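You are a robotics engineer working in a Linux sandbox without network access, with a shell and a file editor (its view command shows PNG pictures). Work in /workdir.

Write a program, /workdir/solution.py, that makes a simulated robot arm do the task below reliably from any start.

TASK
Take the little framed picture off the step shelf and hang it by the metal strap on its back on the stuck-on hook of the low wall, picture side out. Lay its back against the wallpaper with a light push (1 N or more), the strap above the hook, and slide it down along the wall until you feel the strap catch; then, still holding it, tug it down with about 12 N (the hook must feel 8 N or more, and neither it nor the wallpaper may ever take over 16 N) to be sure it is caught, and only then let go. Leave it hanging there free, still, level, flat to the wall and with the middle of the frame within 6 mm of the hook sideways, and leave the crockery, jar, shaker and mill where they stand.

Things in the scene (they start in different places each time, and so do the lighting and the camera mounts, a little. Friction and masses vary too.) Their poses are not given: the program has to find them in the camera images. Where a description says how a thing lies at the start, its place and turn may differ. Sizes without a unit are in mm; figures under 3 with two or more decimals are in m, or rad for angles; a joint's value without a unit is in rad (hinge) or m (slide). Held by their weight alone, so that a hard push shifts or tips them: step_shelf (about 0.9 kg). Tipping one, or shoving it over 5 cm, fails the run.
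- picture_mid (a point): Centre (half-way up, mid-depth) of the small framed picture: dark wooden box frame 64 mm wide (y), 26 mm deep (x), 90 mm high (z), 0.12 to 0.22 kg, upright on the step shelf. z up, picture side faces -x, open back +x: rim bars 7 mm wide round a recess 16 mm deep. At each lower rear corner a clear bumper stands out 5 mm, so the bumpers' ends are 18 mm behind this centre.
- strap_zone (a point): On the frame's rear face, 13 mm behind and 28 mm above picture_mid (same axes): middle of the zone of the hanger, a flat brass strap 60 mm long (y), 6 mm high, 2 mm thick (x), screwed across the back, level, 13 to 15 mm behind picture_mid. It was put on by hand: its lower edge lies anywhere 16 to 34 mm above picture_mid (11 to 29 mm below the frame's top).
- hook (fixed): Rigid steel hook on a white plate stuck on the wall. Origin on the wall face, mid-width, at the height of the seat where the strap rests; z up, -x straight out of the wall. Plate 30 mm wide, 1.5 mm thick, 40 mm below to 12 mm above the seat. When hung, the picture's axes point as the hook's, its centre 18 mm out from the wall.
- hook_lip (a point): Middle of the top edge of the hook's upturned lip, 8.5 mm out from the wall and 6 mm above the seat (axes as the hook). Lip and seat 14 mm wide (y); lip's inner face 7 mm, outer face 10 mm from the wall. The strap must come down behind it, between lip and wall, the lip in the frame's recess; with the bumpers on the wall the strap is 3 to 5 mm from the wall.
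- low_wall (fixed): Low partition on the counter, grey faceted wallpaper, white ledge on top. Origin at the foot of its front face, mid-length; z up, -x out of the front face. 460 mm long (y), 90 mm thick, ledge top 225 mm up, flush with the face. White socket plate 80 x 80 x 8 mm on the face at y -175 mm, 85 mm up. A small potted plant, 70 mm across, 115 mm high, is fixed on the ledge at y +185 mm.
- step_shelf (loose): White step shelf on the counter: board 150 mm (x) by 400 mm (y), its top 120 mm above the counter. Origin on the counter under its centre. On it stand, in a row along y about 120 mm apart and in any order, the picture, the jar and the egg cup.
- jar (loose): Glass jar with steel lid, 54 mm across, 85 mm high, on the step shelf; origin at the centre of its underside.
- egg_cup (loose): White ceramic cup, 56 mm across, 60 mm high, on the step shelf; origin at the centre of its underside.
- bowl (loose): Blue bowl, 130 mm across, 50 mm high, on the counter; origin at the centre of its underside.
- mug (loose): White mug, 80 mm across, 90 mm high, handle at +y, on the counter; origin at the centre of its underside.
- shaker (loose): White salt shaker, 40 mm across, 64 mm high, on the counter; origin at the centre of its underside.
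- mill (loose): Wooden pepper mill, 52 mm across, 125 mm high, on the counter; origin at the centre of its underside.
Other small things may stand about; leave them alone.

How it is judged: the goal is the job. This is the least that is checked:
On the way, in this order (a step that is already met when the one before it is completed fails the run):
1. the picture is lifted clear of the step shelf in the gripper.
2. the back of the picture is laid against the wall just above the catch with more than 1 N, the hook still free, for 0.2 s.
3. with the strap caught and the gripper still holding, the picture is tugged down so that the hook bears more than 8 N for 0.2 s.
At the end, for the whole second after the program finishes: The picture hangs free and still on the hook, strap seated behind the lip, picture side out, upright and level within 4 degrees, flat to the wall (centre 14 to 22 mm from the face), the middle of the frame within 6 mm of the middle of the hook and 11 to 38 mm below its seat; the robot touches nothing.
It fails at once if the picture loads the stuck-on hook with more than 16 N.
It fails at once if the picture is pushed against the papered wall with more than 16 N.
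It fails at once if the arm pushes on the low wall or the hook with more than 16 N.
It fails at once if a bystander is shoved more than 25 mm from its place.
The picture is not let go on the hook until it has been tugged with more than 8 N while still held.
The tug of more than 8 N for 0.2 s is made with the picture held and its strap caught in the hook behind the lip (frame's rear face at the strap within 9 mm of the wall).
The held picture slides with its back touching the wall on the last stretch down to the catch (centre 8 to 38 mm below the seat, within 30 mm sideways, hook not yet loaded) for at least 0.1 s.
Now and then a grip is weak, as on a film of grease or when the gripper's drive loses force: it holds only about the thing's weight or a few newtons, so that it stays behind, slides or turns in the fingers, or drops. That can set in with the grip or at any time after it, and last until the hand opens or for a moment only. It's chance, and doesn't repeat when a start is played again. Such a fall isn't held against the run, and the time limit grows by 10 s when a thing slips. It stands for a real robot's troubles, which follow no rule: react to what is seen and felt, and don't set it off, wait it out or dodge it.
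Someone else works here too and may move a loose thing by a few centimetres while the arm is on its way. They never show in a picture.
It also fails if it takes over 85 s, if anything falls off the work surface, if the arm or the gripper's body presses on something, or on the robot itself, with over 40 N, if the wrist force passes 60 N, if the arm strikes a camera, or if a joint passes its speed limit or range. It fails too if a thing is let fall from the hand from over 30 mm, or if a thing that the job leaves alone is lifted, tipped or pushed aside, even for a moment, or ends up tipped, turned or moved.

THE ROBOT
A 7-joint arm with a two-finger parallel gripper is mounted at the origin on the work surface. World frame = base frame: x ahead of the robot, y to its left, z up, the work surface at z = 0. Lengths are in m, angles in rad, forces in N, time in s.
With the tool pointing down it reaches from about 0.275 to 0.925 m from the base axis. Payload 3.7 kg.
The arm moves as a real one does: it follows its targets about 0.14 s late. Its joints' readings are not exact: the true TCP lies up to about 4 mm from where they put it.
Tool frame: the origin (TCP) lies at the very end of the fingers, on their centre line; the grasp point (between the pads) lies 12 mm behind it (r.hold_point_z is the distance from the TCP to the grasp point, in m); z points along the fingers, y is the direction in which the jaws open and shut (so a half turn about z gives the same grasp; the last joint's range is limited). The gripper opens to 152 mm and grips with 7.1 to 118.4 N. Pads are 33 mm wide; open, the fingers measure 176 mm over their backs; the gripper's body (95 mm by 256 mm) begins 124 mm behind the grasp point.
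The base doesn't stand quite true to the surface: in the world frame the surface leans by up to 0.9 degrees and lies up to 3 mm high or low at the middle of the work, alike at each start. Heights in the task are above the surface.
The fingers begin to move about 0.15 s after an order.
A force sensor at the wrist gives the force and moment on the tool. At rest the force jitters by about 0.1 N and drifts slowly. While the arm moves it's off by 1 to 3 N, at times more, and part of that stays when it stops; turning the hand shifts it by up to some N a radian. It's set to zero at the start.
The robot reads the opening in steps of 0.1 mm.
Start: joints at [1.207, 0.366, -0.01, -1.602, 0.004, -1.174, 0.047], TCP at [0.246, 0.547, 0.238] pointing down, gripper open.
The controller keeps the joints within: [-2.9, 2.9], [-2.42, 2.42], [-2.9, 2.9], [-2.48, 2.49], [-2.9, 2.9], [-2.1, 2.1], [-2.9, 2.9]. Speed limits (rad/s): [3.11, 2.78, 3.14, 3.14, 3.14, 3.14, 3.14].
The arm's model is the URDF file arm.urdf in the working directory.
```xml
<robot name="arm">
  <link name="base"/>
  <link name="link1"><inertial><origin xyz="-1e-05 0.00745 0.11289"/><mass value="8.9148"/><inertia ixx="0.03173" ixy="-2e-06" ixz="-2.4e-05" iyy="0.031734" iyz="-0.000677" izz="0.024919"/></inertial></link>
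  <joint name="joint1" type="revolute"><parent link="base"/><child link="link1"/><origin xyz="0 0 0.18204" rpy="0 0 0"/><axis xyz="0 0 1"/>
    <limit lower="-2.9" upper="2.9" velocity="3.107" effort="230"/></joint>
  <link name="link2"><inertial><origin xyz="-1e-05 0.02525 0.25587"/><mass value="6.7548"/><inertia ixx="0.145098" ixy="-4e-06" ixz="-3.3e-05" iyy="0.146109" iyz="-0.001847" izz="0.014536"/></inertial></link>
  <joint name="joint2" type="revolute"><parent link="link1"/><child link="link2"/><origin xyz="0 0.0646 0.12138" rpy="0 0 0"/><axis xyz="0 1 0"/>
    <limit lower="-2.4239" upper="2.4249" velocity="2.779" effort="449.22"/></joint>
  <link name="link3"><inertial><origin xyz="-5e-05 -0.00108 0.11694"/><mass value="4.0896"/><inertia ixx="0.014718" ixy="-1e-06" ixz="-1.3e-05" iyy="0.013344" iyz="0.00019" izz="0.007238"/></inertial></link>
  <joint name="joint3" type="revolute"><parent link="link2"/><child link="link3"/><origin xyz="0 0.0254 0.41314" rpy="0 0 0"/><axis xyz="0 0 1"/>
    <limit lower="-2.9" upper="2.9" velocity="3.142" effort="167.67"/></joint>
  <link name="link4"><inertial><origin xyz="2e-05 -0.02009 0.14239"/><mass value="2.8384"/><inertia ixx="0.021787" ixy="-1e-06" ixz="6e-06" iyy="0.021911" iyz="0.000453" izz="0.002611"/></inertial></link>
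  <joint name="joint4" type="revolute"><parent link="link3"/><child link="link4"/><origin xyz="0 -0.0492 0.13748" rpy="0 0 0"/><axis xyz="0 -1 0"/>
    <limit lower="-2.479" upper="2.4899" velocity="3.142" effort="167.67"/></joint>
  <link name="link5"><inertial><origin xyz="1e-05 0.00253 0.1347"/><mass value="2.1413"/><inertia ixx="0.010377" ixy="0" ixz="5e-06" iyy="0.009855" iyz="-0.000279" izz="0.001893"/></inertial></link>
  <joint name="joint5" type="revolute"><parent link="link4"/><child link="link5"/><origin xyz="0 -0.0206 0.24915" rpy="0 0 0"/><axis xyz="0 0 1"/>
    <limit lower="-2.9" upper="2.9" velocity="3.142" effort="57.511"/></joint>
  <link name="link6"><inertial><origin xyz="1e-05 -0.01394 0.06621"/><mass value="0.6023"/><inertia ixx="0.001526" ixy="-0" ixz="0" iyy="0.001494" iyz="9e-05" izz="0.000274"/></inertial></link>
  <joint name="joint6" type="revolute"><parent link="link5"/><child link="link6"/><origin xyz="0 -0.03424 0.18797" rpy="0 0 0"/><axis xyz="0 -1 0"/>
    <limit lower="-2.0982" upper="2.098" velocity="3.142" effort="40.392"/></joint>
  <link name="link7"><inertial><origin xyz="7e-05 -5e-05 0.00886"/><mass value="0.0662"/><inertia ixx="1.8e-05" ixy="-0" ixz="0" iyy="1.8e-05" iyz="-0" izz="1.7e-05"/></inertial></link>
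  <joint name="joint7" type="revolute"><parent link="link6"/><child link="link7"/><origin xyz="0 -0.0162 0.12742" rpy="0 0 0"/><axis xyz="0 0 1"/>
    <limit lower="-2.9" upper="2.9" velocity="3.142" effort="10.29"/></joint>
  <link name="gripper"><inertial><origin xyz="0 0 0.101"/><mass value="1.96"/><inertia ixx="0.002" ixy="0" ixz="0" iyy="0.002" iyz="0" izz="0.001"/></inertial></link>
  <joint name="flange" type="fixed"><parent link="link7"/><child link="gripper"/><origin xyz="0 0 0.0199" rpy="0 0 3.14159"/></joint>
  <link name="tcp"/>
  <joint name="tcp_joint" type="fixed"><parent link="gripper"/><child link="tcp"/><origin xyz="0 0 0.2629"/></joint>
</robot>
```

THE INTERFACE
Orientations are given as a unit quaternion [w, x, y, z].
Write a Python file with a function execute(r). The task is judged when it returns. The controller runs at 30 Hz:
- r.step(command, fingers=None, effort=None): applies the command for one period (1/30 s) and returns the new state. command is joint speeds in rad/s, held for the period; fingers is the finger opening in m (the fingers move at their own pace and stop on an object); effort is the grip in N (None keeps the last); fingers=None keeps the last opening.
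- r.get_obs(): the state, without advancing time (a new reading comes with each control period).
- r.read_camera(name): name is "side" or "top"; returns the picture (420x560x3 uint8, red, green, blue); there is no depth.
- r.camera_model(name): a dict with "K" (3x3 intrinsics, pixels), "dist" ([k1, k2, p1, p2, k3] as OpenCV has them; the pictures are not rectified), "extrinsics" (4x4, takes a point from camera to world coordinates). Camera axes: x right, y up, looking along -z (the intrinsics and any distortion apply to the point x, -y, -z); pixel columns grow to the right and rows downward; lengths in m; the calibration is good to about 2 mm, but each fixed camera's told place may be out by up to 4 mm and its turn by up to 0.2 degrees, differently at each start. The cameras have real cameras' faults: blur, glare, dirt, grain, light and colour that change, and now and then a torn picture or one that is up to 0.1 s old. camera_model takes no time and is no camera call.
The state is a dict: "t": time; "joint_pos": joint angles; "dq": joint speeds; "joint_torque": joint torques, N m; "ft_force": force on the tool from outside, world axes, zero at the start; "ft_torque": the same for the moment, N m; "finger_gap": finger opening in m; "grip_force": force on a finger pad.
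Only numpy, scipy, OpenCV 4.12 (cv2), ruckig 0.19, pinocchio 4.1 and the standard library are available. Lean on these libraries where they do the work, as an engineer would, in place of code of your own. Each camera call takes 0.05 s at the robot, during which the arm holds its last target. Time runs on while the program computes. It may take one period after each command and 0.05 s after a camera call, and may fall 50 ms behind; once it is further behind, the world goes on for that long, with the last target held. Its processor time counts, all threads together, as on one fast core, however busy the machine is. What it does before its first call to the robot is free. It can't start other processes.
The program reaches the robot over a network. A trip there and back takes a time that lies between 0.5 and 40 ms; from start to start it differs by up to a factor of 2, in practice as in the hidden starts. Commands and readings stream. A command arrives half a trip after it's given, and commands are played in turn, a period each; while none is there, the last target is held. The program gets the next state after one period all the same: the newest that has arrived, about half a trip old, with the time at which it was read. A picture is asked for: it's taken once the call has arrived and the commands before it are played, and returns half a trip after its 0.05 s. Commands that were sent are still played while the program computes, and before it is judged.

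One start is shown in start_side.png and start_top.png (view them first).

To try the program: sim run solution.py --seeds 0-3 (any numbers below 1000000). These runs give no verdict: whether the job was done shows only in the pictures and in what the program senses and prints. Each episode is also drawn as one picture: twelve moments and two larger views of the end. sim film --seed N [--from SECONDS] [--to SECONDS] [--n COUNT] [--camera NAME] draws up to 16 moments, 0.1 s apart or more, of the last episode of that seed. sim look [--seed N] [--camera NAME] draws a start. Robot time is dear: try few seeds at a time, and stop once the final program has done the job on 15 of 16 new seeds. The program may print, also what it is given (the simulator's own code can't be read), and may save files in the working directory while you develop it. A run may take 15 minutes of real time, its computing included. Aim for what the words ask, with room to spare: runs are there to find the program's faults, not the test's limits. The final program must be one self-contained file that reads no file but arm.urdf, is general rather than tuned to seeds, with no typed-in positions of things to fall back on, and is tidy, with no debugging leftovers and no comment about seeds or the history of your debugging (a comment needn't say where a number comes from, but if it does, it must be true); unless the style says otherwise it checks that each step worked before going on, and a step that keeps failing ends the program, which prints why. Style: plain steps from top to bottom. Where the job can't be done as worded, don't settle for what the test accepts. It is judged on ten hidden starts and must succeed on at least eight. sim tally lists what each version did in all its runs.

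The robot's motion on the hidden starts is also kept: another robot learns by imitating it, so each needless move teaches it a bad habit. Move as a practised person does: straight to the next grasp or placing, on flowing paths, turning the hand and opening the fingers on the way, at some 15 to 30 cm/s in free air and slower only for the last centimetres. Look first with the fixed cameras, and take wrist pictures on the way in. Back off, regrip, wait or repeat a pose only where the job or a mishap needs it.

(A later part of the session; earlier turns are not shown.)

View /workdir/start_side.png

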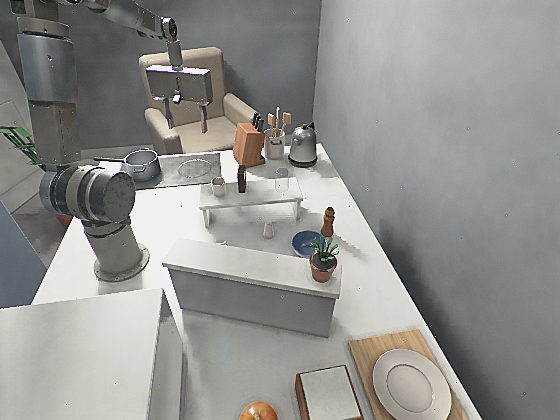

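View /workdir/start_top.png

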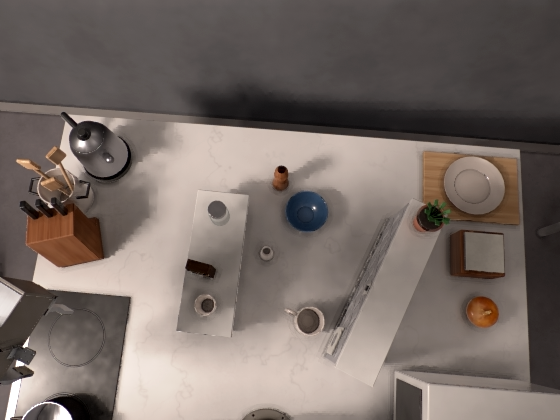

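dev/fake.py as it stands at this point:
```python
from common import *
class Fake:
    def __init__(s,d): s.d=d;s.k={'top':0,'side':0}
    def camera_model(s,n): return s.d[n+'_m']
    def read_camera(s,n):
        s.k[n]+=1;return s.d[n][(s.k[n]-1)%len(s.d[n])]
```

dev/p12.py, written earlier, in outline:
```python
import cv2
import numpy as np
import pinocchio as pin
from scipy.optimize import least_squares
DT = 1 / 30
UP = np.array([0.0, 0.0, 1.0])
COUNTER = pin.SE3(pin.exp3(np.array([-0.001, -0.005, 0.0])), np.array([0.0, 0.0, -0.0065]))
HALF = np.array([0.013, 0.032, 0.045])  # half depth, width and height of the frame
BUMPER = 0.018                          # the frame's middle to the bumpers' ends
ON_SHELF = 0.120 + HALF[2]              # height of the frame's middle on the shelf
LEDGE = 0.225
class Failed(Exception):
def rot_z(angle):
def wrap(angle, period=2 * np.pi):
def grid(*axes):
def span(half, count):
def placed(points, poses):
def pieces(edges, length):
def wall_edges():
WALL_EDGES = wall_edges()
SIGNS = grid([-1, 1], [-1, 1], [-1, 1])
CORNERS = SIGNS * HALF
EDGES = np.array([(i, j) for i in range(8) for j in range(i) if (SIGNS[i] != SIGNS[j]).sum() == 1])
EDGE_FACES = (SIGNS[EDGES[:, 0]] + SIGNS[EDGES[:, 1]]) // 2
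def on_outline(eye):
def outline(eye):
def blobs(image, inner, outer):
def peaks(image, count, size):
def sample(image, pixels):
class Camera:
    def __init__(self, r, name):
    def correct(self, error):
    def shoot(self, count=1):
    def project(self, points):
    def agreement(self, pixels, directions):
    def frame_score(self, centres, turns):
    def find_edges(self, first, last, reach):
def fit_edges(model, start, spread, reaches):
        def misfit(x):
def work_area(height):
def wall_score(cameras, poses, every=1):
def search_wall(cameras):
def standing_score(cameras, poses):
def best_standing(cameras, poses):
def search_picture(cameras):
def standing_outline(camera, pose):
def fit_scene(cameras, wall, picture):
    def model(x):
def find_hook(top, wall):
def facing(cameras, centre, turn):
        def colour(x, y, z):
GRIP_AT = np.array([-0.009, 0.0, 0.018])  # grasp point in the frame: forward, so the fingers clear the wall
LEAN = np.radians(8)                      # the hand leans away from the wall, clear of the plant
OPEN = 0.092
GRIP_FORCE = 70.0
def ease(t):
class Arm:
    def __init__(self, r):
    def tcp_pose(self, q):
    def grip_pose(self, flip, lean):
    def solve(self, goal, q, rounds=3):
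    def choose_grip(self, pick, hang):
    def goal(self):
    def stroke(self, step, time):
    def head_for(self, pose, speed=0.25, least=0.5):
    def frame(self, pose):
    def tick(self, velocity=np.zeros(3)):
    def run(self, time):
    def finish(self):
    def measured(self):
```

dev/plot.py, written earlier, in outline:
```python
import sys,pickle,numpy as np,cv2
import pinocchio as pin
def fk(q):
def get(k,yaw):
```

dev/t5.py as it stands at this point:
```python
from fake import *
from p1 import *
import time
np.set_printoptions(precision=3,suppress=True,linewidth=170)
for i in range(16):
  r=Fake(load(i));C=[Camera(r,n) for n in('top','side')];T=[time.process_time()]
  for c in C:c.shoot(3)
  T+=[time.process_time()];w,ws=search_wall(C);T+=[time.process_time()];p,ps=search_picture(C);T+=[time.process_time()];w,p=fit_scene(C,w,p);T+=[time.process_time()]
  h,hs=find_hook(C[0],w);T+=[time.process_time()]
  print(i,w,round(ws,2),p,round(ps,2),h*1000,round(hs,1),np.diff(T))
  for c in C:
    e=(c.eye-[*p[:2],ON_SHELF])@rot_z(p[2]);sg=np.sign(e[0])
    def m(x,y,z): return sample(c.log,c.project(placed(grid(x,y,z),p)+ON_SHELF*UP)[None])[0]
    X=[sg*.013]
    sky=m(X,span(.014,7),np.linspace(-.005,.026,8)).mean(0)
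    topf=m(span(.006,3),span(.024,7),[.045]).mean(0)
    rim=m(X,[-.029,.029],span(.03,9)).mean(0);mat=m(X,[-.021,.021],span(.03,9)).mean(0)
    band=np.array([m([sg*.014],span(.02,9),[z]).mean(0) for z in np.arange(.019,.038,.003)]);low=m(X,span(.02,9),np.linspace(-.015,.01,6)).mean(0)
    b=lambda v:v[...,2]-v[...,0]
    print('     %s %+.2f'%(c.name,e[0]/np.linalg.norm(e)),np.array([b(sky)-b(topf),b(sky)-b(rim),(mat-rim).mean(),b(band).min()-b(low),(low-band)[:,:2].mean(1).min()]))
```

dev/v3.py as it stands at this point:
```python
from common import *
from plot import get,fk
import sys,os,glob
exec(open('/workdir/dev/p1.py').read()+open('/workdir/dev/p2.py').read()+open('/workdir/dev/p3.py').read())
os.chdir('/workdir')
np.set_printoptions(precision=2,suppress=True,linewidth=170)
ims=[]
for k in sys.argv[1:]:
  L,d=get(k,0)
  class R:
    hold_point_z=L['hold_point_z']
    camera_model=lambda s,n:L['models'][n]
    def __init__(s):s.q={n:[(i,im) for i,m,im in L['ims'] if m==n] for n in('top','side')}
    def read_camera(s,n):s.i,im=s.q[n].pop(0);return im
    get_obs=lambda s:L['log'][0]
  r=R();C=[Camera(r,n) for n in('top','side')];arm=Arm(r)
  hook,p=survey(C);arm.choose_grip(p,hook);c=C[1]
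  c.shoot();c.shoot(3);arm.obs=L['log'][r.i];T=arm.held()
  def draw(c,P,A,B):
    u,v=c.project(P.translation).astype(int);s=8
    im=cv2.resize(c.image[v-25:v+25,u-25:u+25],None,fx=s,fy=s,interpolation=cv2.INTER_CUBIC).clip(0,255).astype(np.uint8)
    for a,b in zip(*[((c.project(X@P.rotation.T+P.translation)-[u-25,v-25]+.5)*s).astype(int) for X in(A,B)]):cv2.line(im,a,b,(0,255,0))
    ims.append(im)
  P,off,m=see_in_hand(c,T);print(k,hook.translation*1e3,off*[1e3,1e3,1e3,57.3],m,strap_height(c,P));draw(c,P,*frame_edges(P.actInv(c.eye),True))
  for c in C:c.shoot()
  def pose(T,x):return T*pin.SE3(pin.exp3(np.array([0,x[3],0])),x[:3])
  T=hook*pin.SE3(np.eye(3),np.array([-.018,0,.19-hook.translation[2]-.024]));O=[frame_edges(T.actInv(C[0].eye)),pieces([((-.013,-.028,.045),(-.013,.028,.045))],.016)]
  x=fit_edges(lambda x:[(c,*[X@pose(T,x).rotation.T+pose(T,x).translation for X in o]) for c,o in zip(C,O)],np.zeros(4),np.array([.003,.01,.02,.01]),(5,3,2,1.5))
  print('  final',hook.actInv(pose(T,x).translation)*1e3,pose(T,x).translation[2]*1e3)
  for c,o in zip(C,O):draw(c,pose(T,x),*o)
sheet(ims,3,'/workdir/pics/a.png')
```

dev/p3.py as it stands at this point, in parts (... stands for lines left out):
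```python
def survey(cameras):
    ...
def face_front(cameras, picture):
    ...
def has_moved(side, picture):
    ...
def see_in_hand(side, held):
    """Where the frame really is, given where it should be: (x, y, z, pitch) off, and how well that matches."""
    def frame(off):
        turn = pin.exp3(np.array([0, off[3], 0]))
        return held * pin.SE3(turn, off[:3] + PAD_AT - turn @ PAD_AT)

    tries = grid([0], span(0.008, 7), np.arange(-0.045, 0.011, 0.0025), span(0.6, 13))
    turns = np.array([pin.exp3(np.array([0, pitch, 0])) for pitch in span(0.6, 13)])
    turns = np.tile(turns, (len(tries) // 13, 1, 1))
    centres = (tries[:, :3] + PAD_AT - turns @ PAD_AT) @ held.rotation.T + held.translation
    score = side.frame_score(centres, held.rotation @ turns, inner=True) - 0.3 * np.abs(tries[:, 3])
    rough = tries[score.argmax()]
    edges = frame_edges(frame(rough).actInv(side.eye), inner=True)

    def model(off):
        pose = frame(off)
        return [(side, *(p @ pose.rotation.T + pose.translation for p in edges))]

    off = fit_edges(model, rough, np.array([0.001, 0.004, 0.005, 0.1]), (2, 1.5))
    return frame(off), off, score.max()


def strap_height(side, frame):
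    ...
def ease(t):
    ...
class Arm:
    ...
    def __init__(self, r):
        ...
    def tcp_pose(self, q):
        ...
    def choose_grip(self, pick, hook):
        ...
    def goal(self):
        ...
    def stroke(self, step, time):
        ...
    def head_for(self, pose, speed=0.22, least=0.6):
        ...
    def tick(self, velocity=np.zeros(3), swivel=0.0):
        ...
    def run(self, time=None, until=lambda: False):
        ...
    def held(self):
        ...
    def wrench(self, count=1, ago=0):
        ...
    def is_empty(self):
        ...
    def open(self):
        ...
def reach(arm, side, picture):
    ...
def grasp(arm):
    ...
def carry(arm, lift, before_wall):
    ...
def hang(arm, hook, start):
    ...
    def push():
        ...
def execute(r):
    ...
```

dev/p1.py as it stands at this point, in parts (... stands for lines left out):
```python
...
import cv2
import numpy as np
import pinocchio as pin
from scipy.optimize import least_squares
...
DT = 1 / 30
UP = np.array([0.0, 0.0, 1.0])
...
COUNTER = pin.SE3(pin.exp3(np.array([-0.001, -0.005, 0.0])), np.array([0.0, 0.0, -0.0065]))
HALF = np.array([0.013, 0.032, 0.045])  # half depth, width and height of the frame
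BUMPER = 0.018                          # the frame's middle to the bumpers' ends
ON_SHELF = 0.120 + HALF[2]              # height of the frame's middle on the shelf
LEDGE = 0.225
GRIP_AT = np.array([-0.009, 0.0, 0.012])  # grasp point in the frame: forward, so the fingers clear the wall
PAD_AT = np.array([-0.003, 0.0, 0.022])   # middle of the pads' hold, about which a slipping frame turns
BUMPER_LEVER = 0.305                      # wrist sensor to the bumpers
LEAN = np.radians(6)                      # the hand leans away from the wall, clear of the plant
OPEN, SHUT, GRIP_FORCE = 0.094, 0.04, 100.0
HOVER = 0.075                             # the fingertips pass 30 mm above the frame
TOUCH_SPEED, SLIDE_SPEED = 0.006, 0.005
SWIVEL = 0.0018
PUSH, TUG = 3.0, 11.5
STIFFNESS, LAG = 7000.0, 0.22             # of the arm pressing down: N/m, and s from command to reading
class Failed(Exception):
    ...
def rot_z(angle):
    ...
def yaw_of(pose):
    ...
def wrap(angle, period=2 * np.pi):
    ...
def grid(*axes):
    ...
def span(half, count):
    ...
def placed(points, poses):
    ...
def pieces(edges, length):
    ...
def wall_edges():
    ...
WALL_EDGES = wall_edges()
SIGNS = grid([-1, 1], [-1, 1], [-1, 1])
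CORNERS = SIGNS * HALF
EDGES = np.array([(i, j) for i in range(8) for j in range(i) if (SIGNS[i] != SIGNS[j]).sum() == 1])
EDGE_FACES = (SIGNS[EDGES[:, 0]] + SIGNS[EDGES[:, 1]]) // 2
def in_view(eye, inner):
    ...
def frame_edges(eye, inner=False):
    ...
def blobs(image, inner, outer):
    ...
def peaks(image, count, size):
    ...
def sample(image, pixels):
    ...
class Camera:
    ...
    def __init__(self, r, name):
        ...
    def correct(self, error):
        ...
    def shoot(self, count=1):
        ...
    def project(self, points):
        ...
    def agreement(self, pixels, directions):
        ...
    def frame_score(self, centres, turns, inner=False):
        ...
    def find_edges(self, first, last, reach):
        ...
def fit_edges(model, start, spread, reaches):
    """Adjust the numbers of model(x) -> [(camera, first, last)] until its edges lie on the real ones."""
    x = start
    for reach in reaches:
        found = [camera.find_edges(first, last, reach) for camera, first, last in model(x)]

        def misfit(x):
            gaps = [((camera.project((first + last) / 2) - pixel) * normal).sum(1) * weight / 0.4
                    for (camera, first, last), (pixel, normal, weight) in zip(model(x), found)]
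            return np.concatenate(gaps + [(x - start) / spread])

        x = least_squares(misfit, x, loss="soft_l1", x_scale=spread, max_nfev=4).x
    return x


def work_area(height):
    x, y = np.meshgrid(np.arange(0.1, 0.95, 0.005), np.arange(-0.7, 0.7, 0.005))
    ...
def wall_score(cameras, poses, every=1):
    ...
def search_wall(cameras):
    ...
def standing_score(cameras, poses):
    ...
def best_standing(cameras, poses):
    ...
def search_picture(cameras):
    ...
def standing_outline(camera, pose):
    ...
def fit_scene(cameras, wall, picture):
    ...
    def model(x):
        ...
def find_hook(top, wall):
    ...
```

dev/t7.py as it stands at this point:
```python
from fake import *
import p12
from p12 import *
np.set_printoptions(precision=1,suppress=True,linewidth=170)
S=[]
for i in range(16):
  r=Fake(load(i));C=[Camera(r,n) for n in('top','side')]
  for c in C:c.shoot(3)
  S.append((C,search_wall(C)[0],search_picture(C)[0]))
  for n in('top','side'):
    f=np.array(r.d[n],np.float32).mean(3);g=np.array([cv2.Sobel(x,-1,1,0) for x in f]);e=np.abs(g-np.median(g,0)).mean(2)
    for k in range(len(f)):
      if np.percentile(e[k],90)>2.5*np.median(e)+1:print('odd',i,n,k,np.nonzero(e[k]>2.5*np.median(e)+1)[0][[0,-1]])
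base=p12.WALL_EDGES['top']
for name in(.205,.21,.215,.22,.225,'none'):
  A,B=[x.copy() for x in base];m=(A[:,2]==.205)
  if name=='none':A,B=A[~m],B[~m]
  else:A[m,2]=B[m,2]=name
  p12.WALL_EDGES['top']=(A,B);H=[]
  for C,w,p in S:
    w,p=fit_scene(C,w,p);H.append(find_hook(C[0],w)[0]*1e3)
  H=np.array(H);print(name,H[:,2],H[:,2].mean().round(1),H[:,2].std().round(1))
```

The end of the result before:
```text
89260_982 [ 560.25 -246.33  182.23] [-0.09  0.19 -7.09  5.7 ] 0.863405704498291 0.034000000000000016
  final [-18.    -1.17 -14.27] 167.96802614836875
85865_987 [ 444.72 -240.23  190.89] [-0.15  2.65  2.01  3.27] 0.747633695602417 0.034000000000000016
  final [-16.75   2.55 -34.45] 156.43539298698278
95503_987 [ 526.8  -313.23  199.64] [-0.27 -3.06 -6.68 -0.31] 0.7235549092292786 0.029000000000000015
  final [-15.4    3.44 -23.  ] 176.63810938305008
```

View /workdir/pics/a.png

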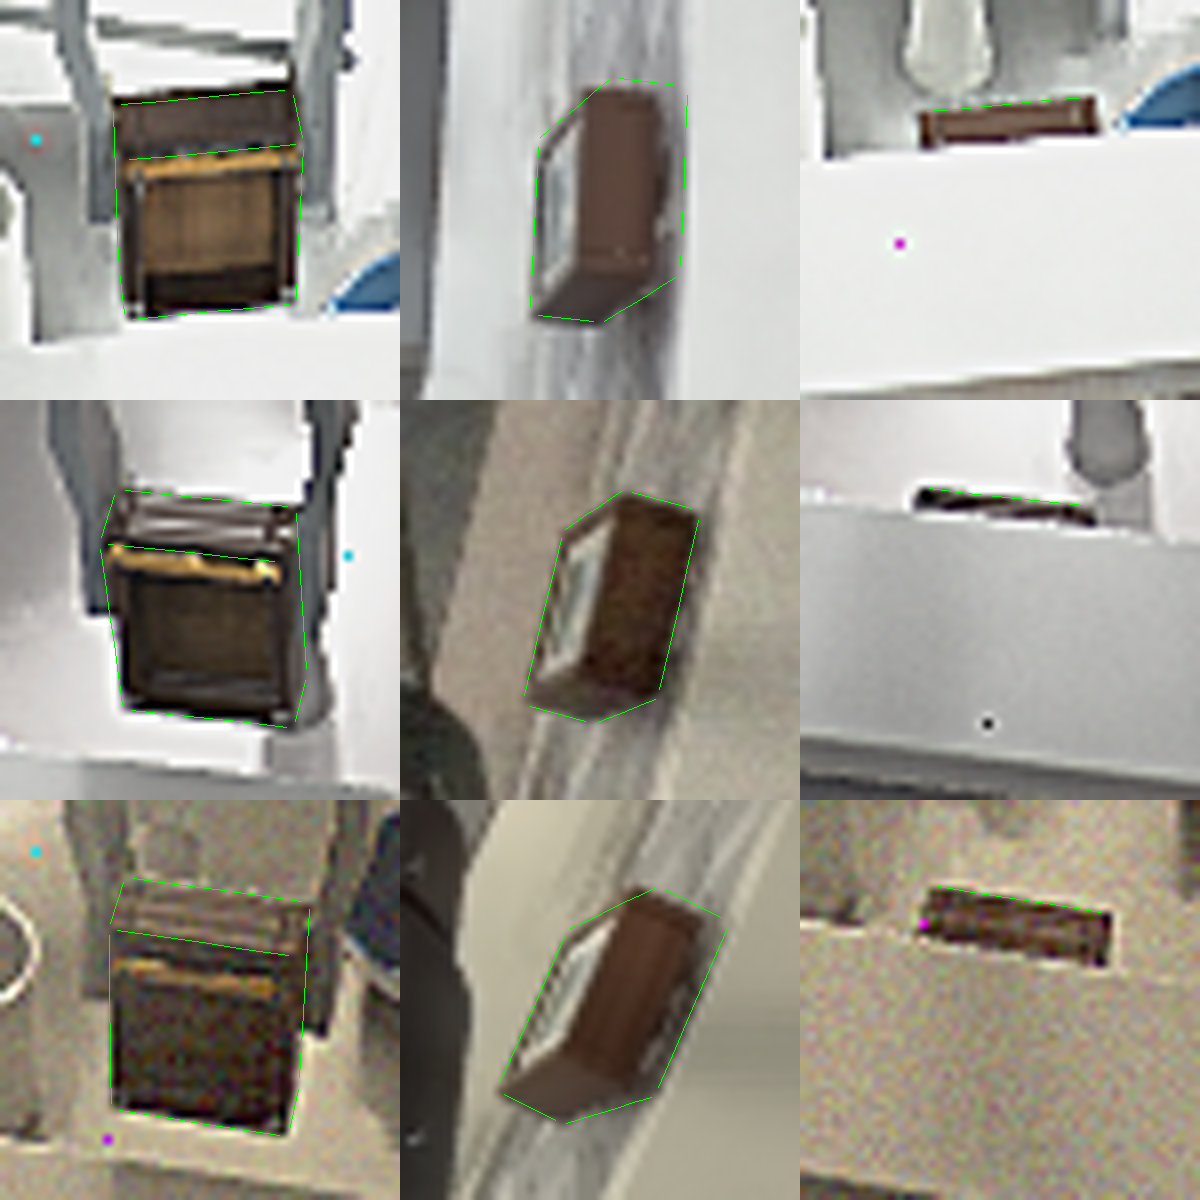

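```bash
cd /workdir/dev; sed -i 's/edges = frame_edges(frame(rough).actInv(side.eye), inner=True)/edges = frame_edges(frame(rough).actInv(side.eye))/' p3.py; python v3.py 89260_982 85865_987 95503_987; cat p1.py p2.py > p12.py; cat > t8.py <<'E'
from fake import *
from p12 import *
from plot import panel
P=[]
for i in range(16):
  r=Fake(load(i));C=[Camera(r,n) for n in('top','side')]
  for c in C:c.shoot(3)
  w,p=fit_scene(C,search_wall(C)[0],search_picture(C)[0]);c=C[0]
  xs=np.arange(-.025,.12,.0005);G=grid(xs,span(.11,60),[LEDGE])
  pr=np.median(sample(c.image,c.project(placed(G,w)).reshape(len(xs),-1,2)),1)
  e=(c.eye-w*[1,1,0])@rot_z(w[2]);k=e[0]/(e[2]-LEDGE)
  s=(xs<.015)|(xs>.085);t=np.where(xs>.05,xs-.07,xs)[s]
  P.append(panel(t*100,pr[s],[(0,'0'),(2.8,'b'),(k*1.2,'u')],str(i),W=450,H=250))
cv2.imwrite('/workdir/pics/a.png',np.vstack([np.hstack(P[i:i+4]) for i in range(0,16,4)]))
E
python t8.py
```

View /workdir/pics/a.png

```text
89260_982 [ 560.25 -246.33  182.23] [-0.38 -0.07 -3.49  1.56] 0.863405704498291 0.031000000000000017
  final [-18.    -1.17 -14.27] 167.96802614836875
85865_987 [ 444.72 -240.23  190.89] [-0.27  3.04  3.    1.93] 0.747633695602417 0.034000000000000016
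  final [-16.75   2.55 -34.45] 156.43539298698278
95503_987 [ 526.8  -313.23  199.64] [-0.11 -3.31 -7.79  1.2 ] 0.7235549092292786 0.031000000000000017
  final [-15.4    3.44 -23.  ] 176.63810938305008
```

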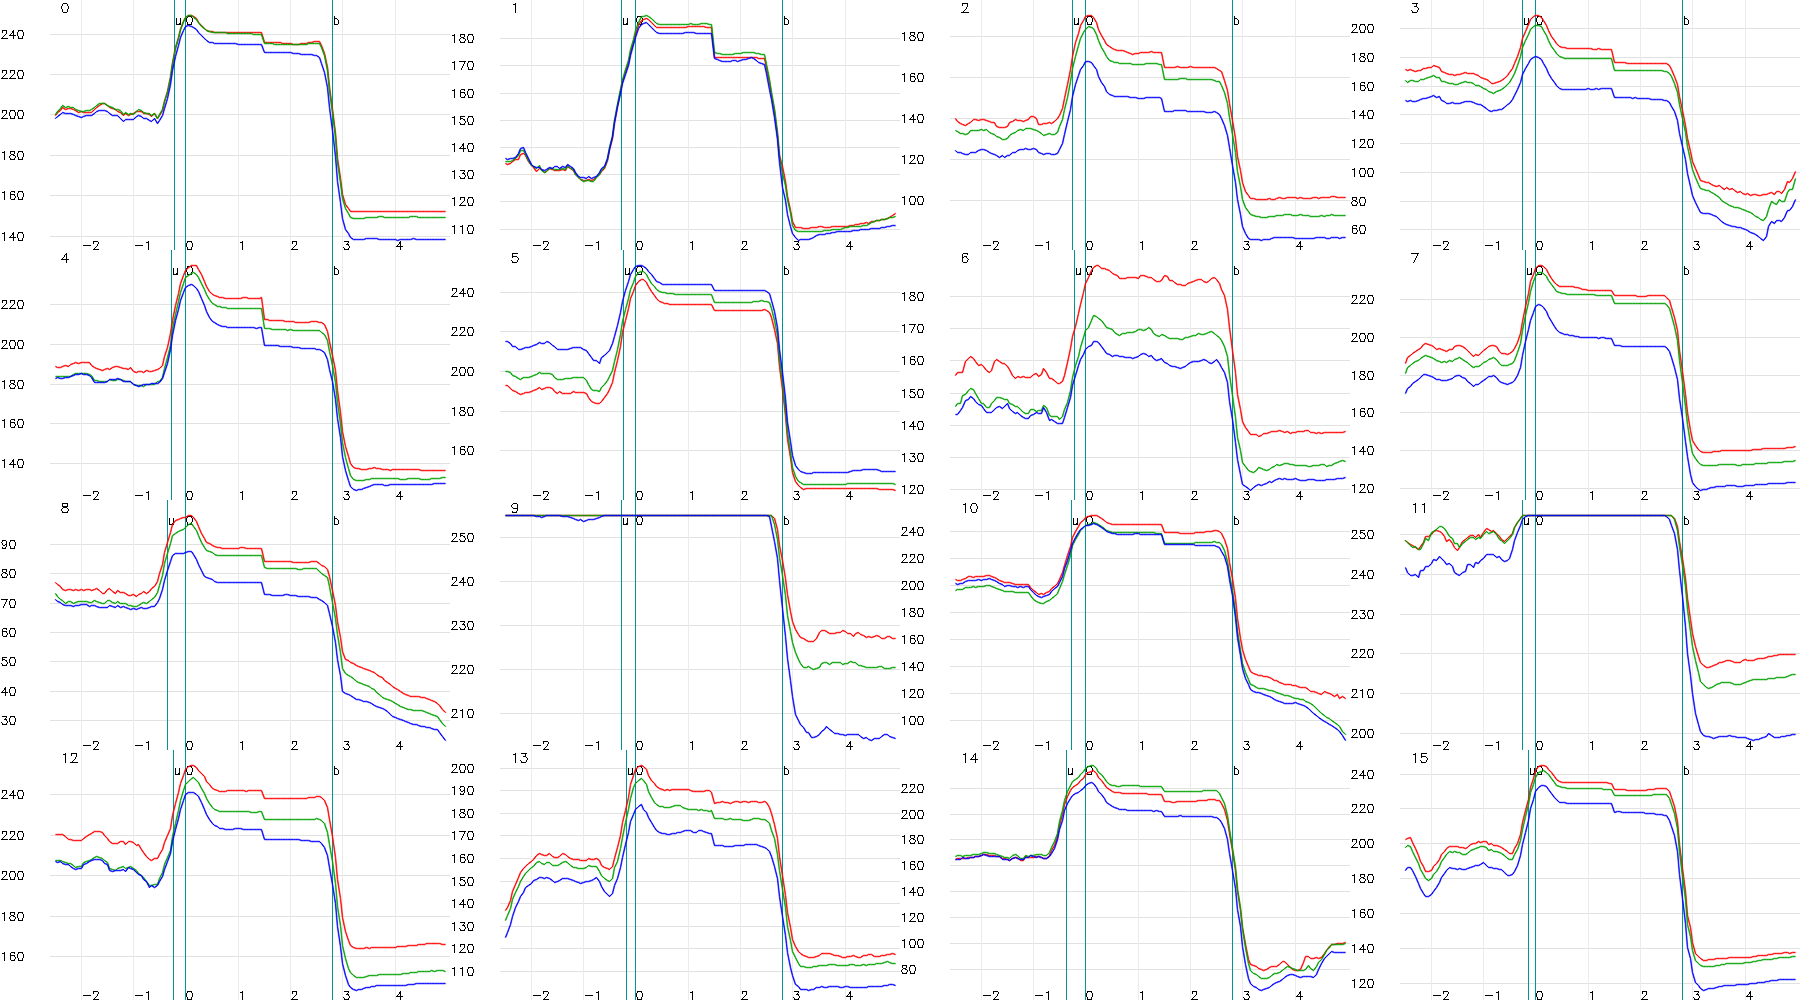

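```bash
cd /workdir/dev; cat > t9.py <<'E'
from fake import *
import p12,pickle
from p12 import *
np.set_printoptions(precision=1,suppress=True,linewidth=200)
D=[load(1)]
for k in('89260','89260_982'):
  L=pickle.load(open('/workdir/runs/%s.pkl'%k,'rb'));D.append({**{n+'_m':L['models'][n] for n in L['models']},**{n:[im for i,m,im in L['ims'] if m==n][:3] for n in L['models']}})
ims=[]
for d in D:
  r=Fake(d);C=[Camera(r,n) for n in('top','side')]
  for c in C:c.shoot(3)
  w0=search_wall(C)[0];w,p=fit_scene(C,w0,search_picture(C)[0]);print(w0*1e3,w*1e3,find_hook(C[0],w)[0]*1e3,[(c.eye-c.told_eye)*1e3 for c in C])
  for c in C:
    A,B=[placed(x,w) for x in WALL_EDGES[c.name]];m,n,wt=c.find_edges(A,B,3);print(((c.project((A+B)/2)-m)*n).sum(1))
    u,v=c.project(placed(np.array([[.05,0,.15]]),w))[0].astype(int);s=3;h=115
    im=cv2.resize(c.image[v-h:v+h,u-h:u+h],None,fx=s,fy=s,interpolation=cv2.INTER_CUBIC).clip(0,255).astype(np.uint8)
    for a in((c.project((A+B)/2)-[u-h,v-h]+.5)*s).astype(int):cv2.circle(im,a,1,(255,0,0),-1)
    ims.append(im)
sheet(ims[-2:],2,'/workdir/pics/a.png')
E
python t9.py
```

View /workdir/pics/a.png

```text
[  561.   -244.9 -1699.5] [  566.1  -245.5 -1700.7] [ -0.   -8.2 197. ] [array([ 0.9, -1.9,  0.8]), array([-0.9,  1.9,  1.7])]
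[-0.6 -0.6 -0.3 -0.2 -0.3 -0.4 -0.4 -0.3 -0.2 -0.2 -0.2  0.4  0.4  0.3  0.2  0.3 -0.6 -0.8 -0.3 -0.7 -0.  -0.6  0.6 -0.3 -0.3 -0.3 -0.5 -0.  -0.2 -0.1  1.5 -0.1  0.1  0.3  0.6  0.8  0.8  0.8  0.8
  0.8  0.8]
[ 0.1  0.1  0.2  0.2  0.2  0.3  0.3  0.4  0.4  0.5  0.4  0.4 -0.5 -0.4 -0.3 -0.3 -0.3 -0.3 -0.3 -0.2 -0.2 -0.  -0.1 -0.1  0.   0.1  0.4  1.1 -0.3 -0.2 -0.2 -0.1 -0.1 -0.1  0.  -0.  -0.   0.1  0.3
  0.1  0.3  0.3  0.4 -0.7 -0.7 -0.6 -0.4 -0.4 -0.4 -0.4 -0.3 -0.3 -0.2 -0.2 -0.1 -0.  -0.   0.2 -0.4 -0.2 -0.2 -0.3 -0.  -0.1 -0.3 -0.2 -0.2 -0.3 -0.3 -0.2]
[  561.   -244.9 -1699.5] [  564.5  -246.9 -1704. ] [ -0.   -4.2 182.2] [array([ 0.5, -1. ,  0.3]), array([-0.5,  1. ,  0.8])]
[-1.6 -1.7 -1.4 -1.4 -1.5 -1.6 -1.7 -1.6 -1.5 -1.5 -1.5 -1.   0.2 -0.  -0.1 -0.6 -1.6 -1.9 -1.4 -1.8 -1.2 -1.7 -0.6 -1.6 -1.6 -1.6 -1.8 -1.4 -1.6 -1.5  1.4 -0.4 -0.2  1.2  0.3  0.5 -0.4 -0.5 -0.5
 -0.5 -0.5]
[ 0.5  0.5  0.5  0.5  0.5  0.6  0.6  0.6  0.6  0.6  0.5  0.5 -0.3 -0.3 -0.3  0.1  0.   0.1  0.   0.1  0.1  0.2  0.1  0.1  0.2  0.2  0.5  0.5  0.1  0.1  0.1  0.1  0.1  0.1  0.2  0.1  0.1  0.2  0.4
  0.2  0.3  0.3  0.4 -0.3 -0.4 -0.3 -0.2 -0.2 -0.2 -0.2 -0.1 -0.1 -0.2 -0.1 -0.1 -0.1 -0.1  0.2  0.5  0.7  0.6  0.6  0.8  0.9  0.3  0.4  0.4  0.3  0.3  0.3]
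[  561.   -244.9 -1699.5] [  564.5  -246.9 -1704. ] [ -0.   -4.2 182.2] [array([ 0.5, -1. ,  0.3]), array([-0.5,  1. ,  0.8])]
[-1.6 -1.7 -1.4 -1.4 -1.5 -1.6 -1.7 -1.6 -1.5 -1.5 -1.5 -1.   0.2 -0.  -0.1 -0.6 -1.6 -1.9 -1.4 -1.8 -1.2 -1.7 -0.6 -1.6 -1.6 -1.6 -1.8 -1.4 -1.6 -1.5  1.4 -0.4 -0.2  1.2  0.3  0.5 -0.4 -0.5 -0.5
 -0.5 -0.5]
[ 0.5  0.5  0.5  0.5  0.5  0.6  0.6  0.6  0.6  0.6  0.5  0.5 -0.3 -0.3 -0.3  0.1  0.   0.1  0.   0.1  0.1  0.2  0.1  0.1  0.2  0.2  0.5  0.5  0.1  0.1  0.1  0.1  0.1  0.1  0.2  0.1  0.1  0.2  0.4
  0.2  0.3  0.3  0.4 -0.3 -0.4 -0.3 -0.2 -0.2 -0.2 -0.2 -0.1 -0.1 -0.2 -0.1 -0.1 -0.1 -0.1  0.2  0.5  0.7  0.6  0.6  0.8  0.9  0.3  0.4  0.4  0.3  0.3  0.3]
```

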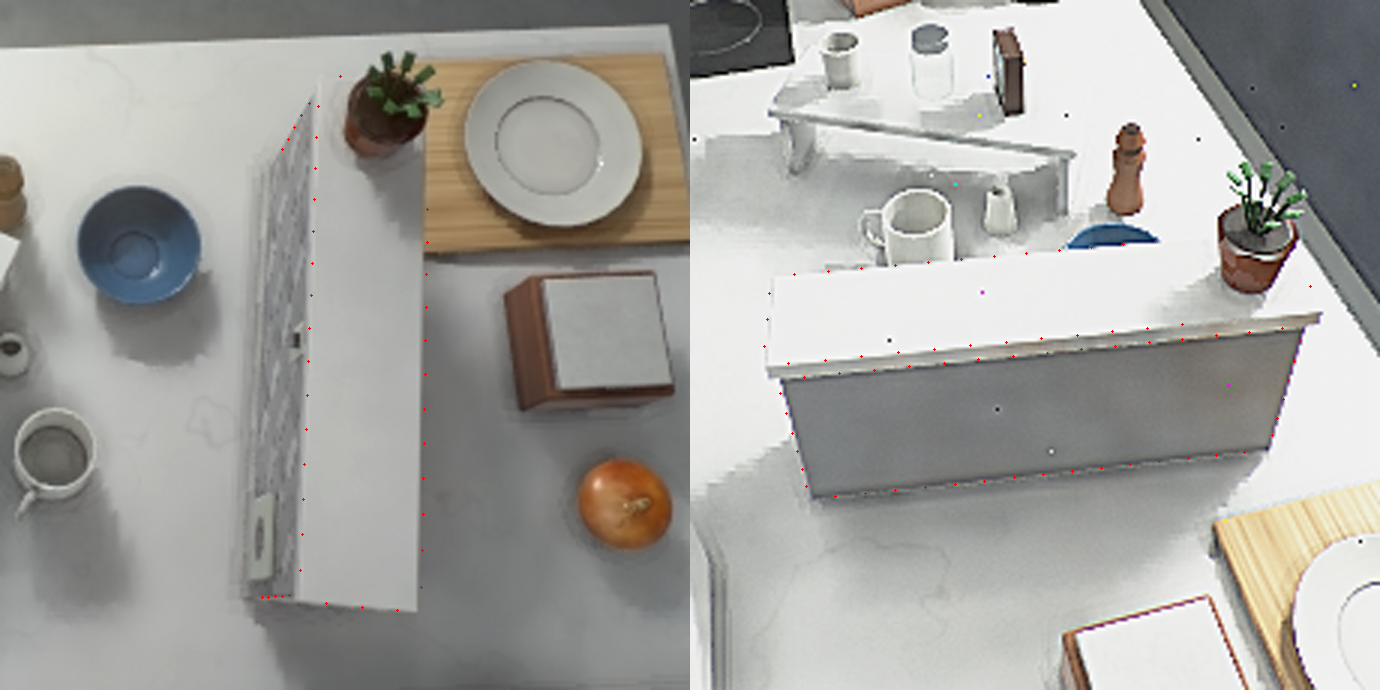

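```bash
cd /workdir/dev; sed -i 's/x_scale=spread, max_nfev=4)/x_scale=spread, ftol=1e-4, max_nfev=30)/' p1.py; cat p1.py p2.py > p12.py; sed -i 's/m=(A\[:,2\]==.205)/m=(A[:,2]==.213)/; s/(.205,.21,.215,.22,.225,/(.205,.21,.213,.217,/' t7.py; python t7.py; python t5.py | grep -v "^  " | cut -c1-200; python v3.py 89260_982 85865_987 95503_987;sed -i 's/^from p1 /from p12 /' t5.py
```

```text
odd 7 top 1 [172 269]
0.205 [192.5 195.5 186.8 196.  195.5 192.4 196.8 187.4 192.4 196.4 193.9 188.9 197.8 191.3 193.8 193.1] 193.2 3.2
0.21 [195.  197.9 189.4 198.3 198.  195.2 198.7 189.7 194.9 196.5 196.5 190.5 200.3 193.9 196.3 194.5] 195.4 3.1
0.213 [196.3 199.1 190.9 199.7 199.5 196.4 199.9 191.5 196.2 196.5 198.  191.2 201.5 195.2 197.6 195.9] 196.6 3.1
0.217 [197.7 200.4 192.7 200.8 201.1 198.  201.1 193.4 197.6 195.7 199.7 191.9 202.7 196.7 198.6 196.8] 197.8 3.1
none [193.8 197.4 188.5 197.9 197.3 193.7 199.5 189.7 193.7 195.7 195.4 187.1 198.7 191.4 194.5 193.7] 194.2 3.5
0 [ 0.478 -0.234 -1.968] 0.87 [0.34  0.26  1.345] 0.93 [ -0.     36.808 196.308] 4.4 [0.061 0.071 0.074 0.083 0.009]
1 [ 0.566 -0.245 -1.706] 0.8 [ 0.632  0.114 -0.051] 0.84 [ -0.     -7.361 199.103] 2.9 [0.057 0.075 0.074 0.084 0.009]
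2 [ 0.426 -0.233 -1.943] 0.77 [0.562 0.361 2.238] 0.77 [ -0.     19.631 190.899] 4.1 [0.052 0.064 0.076 0.077 0.009]
3 [ 0.538 -0.317 -1.949] 0.71 [0.675 0.211 1.535] 0.84 [ -0.    -11.48  199.652] 4.3 [0.051 0.07  0.071 0.088 0.008]
4 [ 0.43  -0.233 -1.808] 0.82 [0.62  0.201 1.622] 0.81 [ -0.     -6.474 199.526] 3.5 [0.052 0.065 0.067 0.068 0.009]
5 [ 0.558 -0.243 -1.892] 0.83 [0.432 0.292 0.559] 0.86 [ -0.    -12.275 196.405] 3.2 [0.048 0.058 0.067 0.065 0.01 ]
6 [ 0.541 -0.232 -1.864] 0.73 [0.64  0.301 0.219] 0.73 [ -0.     11.097 199.936] 4.0 [0.049 0.061 0.067 0.074 0.009]
7 [ 0.489 -0.212 -1.905] 0.83 [0.567 0.227 1.044] 0.88 [ -0.     31.869 191.523] 5.0 [0.044 0.061 0.068 0.057 0.009]
8 [ 0.52  -0.302 -1.752] 0.85 [0.494 0.166 1.956] 0.84 [ -0.    -10.68  196.226] 3.0 [0.045 0.062 0.07  0.074 0.008]
9 [ 0.551 -0.263 -1.753] 0.67 [0.419 0.238 1.71 ] 0.83 [ -0.     35.931 196.533] 14.9 [0.05  0.059 0.069 0.071 0.008]
10 [ 0.562 -0.314 -1.929] 0.8 [0.384 0.33  1.479] 0.89 [ -0.    -33.919 197.987] 3.7 [0.046 0.061 0.069 0.066 0.008]
11 [ 0.403 -0.245 -1.958] 0.61 [0.568 0.159 1.792] 0.65 [ -0.     35.346 191.174] 5.3 [0.039 0.057 0.075 0.094 0.01 ]
12 [ 0.474 -0.227 -1.92 ] 0.82 [0.647 0.34  1.436] 0.83 [ -0.    -27.35  201.536] 4.0 [0.048 0.055 0.065 0.075 0.009]
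13 [ 0.631 -0.224 -1.898] 0.78 [0.528 0.238 1.479] 0.83 [ -0.     39.327 195.156] 4.8 [0.05  0.06  0.069 0.073 0.009]
14 [ 0.507 -0.328 -1.727] 0.86 [0.594 0.254 2.919] 0.74 [ -0.      3.038 197.614] 3.1 [0.055 0.07  0.073 0.064 0.009]
15 [ 0.607 -0.215 -1.958] 0.83 [0.49  0.206 2.208] 0.83 [ -0.    -33.378 195.917] 5.0 [0.05  0.075 0.071 0.083 0.008]
89260_982 [ 558.33 -244.39  199.1 ] [-0.35 -0.53 -0.69  1.6 ] 0.8618305325508118 0.031000000000000017
  final [-15.23   1.93 -27.13] 171.96762345650262
85865_987 [ 444.73 -240.23  190.89] [-0.27  3.04  2.97  1.93] 0.7476093769073486 0.034000000000000016
  final [-16.74   2.55 -34.49] 156.4078617353868
95503_987 [ 526.91 -313.26  199.65] [-0.11 -3.34 -7.81  1.21] 0.7227404117584229 0.031000000000000017
  final [-15.39   3.44 -22.99] 176.65544360356319
```

```bash
cd /workdir/dev; sed -i 's/0\.213/0.21/g' p1.py; cat p1.py p2.py > p12.py; cat > t10.py <<'E'
from fake import *
from p12 import *
np.set_printoptions(precision=1,suppress=True,linewidth=200)
ims=[]
for i in range(16):
  r=Fake(load(i));C=[Camera(r,n) for n in('top','side')]
  for c in C:c.shoot(3)
  p0=search_picture(C)[0];w,p=fit_scene(C,search_wall(C)[0],p0)
  print(i,(p-p0)*1e3,*[np.r_[pin.log3(c.axes@c.told_axes.T),c.eye-c.told_eye]*1e3 for c in C])
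  for c in C:
    A,B=[placed(x,p) for x in standing_outline(c,p)]
    u,v=c.project(p*[1,1,0]+ON_SHELF*UP).astype(int);s=5;h=23
    im=cv2.resize(c.image[v-h:v+h,u-h:u+h],None,fx=s,fy=s,interpolation=cv2.INTER_CUBIC).clip(0,255).astype(np.uint8)
    for a,b in zip(*[((c.project(X)-[u-h,v-h]+.5)*s).astype(int) for X in(A,B)]):cv2.line(im,a,b,(0,255,0))
    ims.append(im)
sheet(ims,8,'/workdir/pics/a.png')
E
python t10.py
```

View /workdir/pics/a.png

```text
0 [ 1.5  1.4 58. ] [-0.3  0.2  0.3 -1.1 -0.2  0.8] [ 0.1 -1.  -0.9  1.1  0.2  0. ]
1 [ 1.2 -1.3  9.1] [-1.1 -1.2 -0.1  0.5 -1.9  3.6] [-0.2  0.6  0.3 -0.6  1.9  3.5]
2 [ 0.5  4.7 54.1] [ 0.7  0.1  1.1 -0.4  1.   0.4] [-0.7  0.6 -1.5  0.4 -1.1  0.7]
3 [ 1.4  2.2 24. ] [-0.4 -0.7  2.7  0.6 -0.7  1.7] [-2.5  0.8 -1.5 -0.6  0.6  2.1]
4 [-0.4  5.6 -9.4] [ 1.  -0.7 -0.1  0.   1.6 -0. ] [ 1.2 -0.4  0.2 -0.1 -1.8  1.3]
5 [ 1.8  1.1 -8.1] [ 0.1 -0.1  2.   0.2 -0.4  2.6] [-1.7  0.9 -1.6 -0.2  0.4 -0.1]
6 [-1.1  3.3 -0.3] [ 1.7 -0.  -0.7  0.6  1.4  1.2] [-0.5  0.6  1.2 -0.6 -1.5  0.1]
7 [  0.3   3.2 -17.5] [ 0.9  0.2  0.7 -0.3  1.3  0.4] [ 0.5 -0.  -0.8  0.3 -1.3 -0.9]
8 [ 4.6  1.5 56.8] [-0.  -0.1  0.5 -0.2 -0.4  0.3] [ 1.   0.  -0.7  0.2  0.3  0.4]
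9 [ 1.7  4.7 19.2] [ 0.2  1.2  1.2 -1.2  0.4  0.2] [-0.9 -0.7 -3.9  1.2 -0.5  2.1]
10 [ 1.6  2.5 27.5] [ 0.7 -0.1  1.7  0.1  0.9 -0.1] [-2.2 -0.3 -1.5 -0.1 -0.9 -1.4]
11 [-0.4  1.  56.9] [ 0.2 -0.8 -0.8  0.7 -0.3 -0.8] [-1.7  0.2  1.4 -0.7  0.3 -2.7]
12 [ 4.3  5.6 29.9] [ 0.6  0.2  1.7 -0.7  1.   1.2] [ 0.9 -0.5 -4.2  0.6 -1.1 -0.1]
13 [ 0.9  2.2 72. ] [ 0.4  0.8 -0.  -1.3  0.1  0.1] [ 0.  -1.1 -0.6  1.3 -0.1 -1.4]
14 [  1.   -1.4 -57.3] [ 0.3 -0.3  0.6  0.5 -1.2 -0.3] [ 0.1 -0.2 -0.3 -0.5  1.2  1.6]
15 [ 1.5  2.4 68.2] [ 0.1 -0.5 -0.1 -0.5  0.6  1.1] [ 0.5 -0.3 -0.1  0.4 -0.6  1.5]
```

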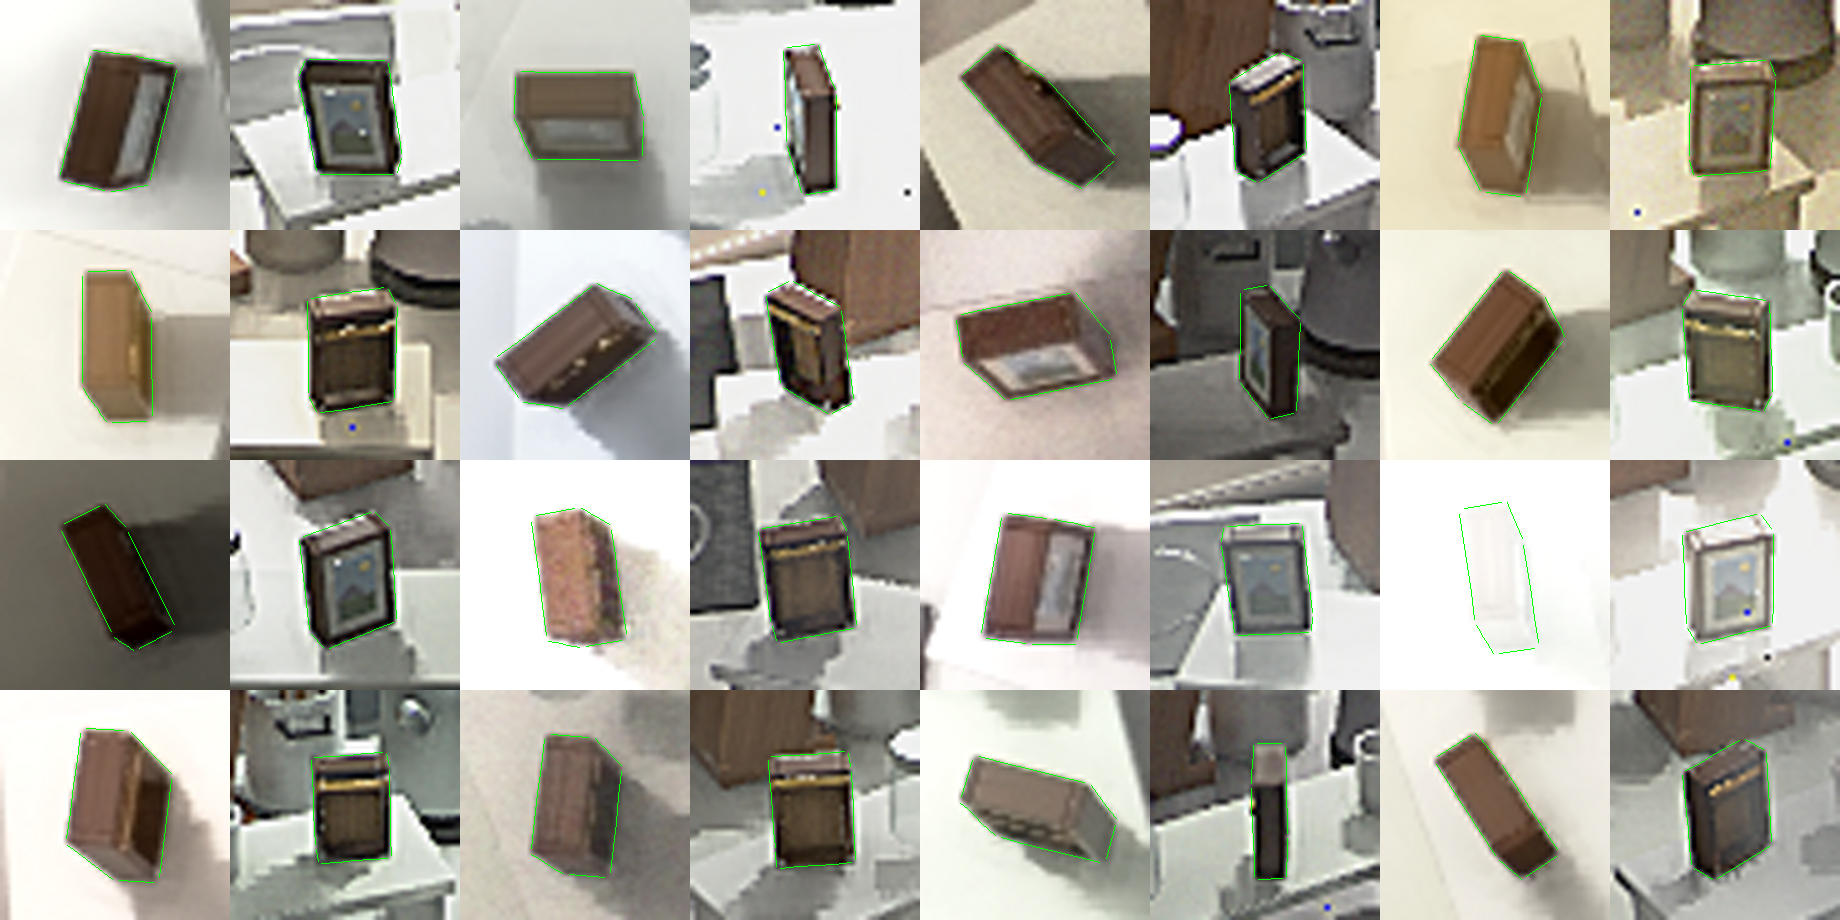

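```bash
cd /workdir; sim film --seed 3 --from 0.8 --to 2.7 --n 16 --camera top
```

```text
picture: /workdir/pics/part_0_3.png
```

View /workdir/pics/part_0_3.png

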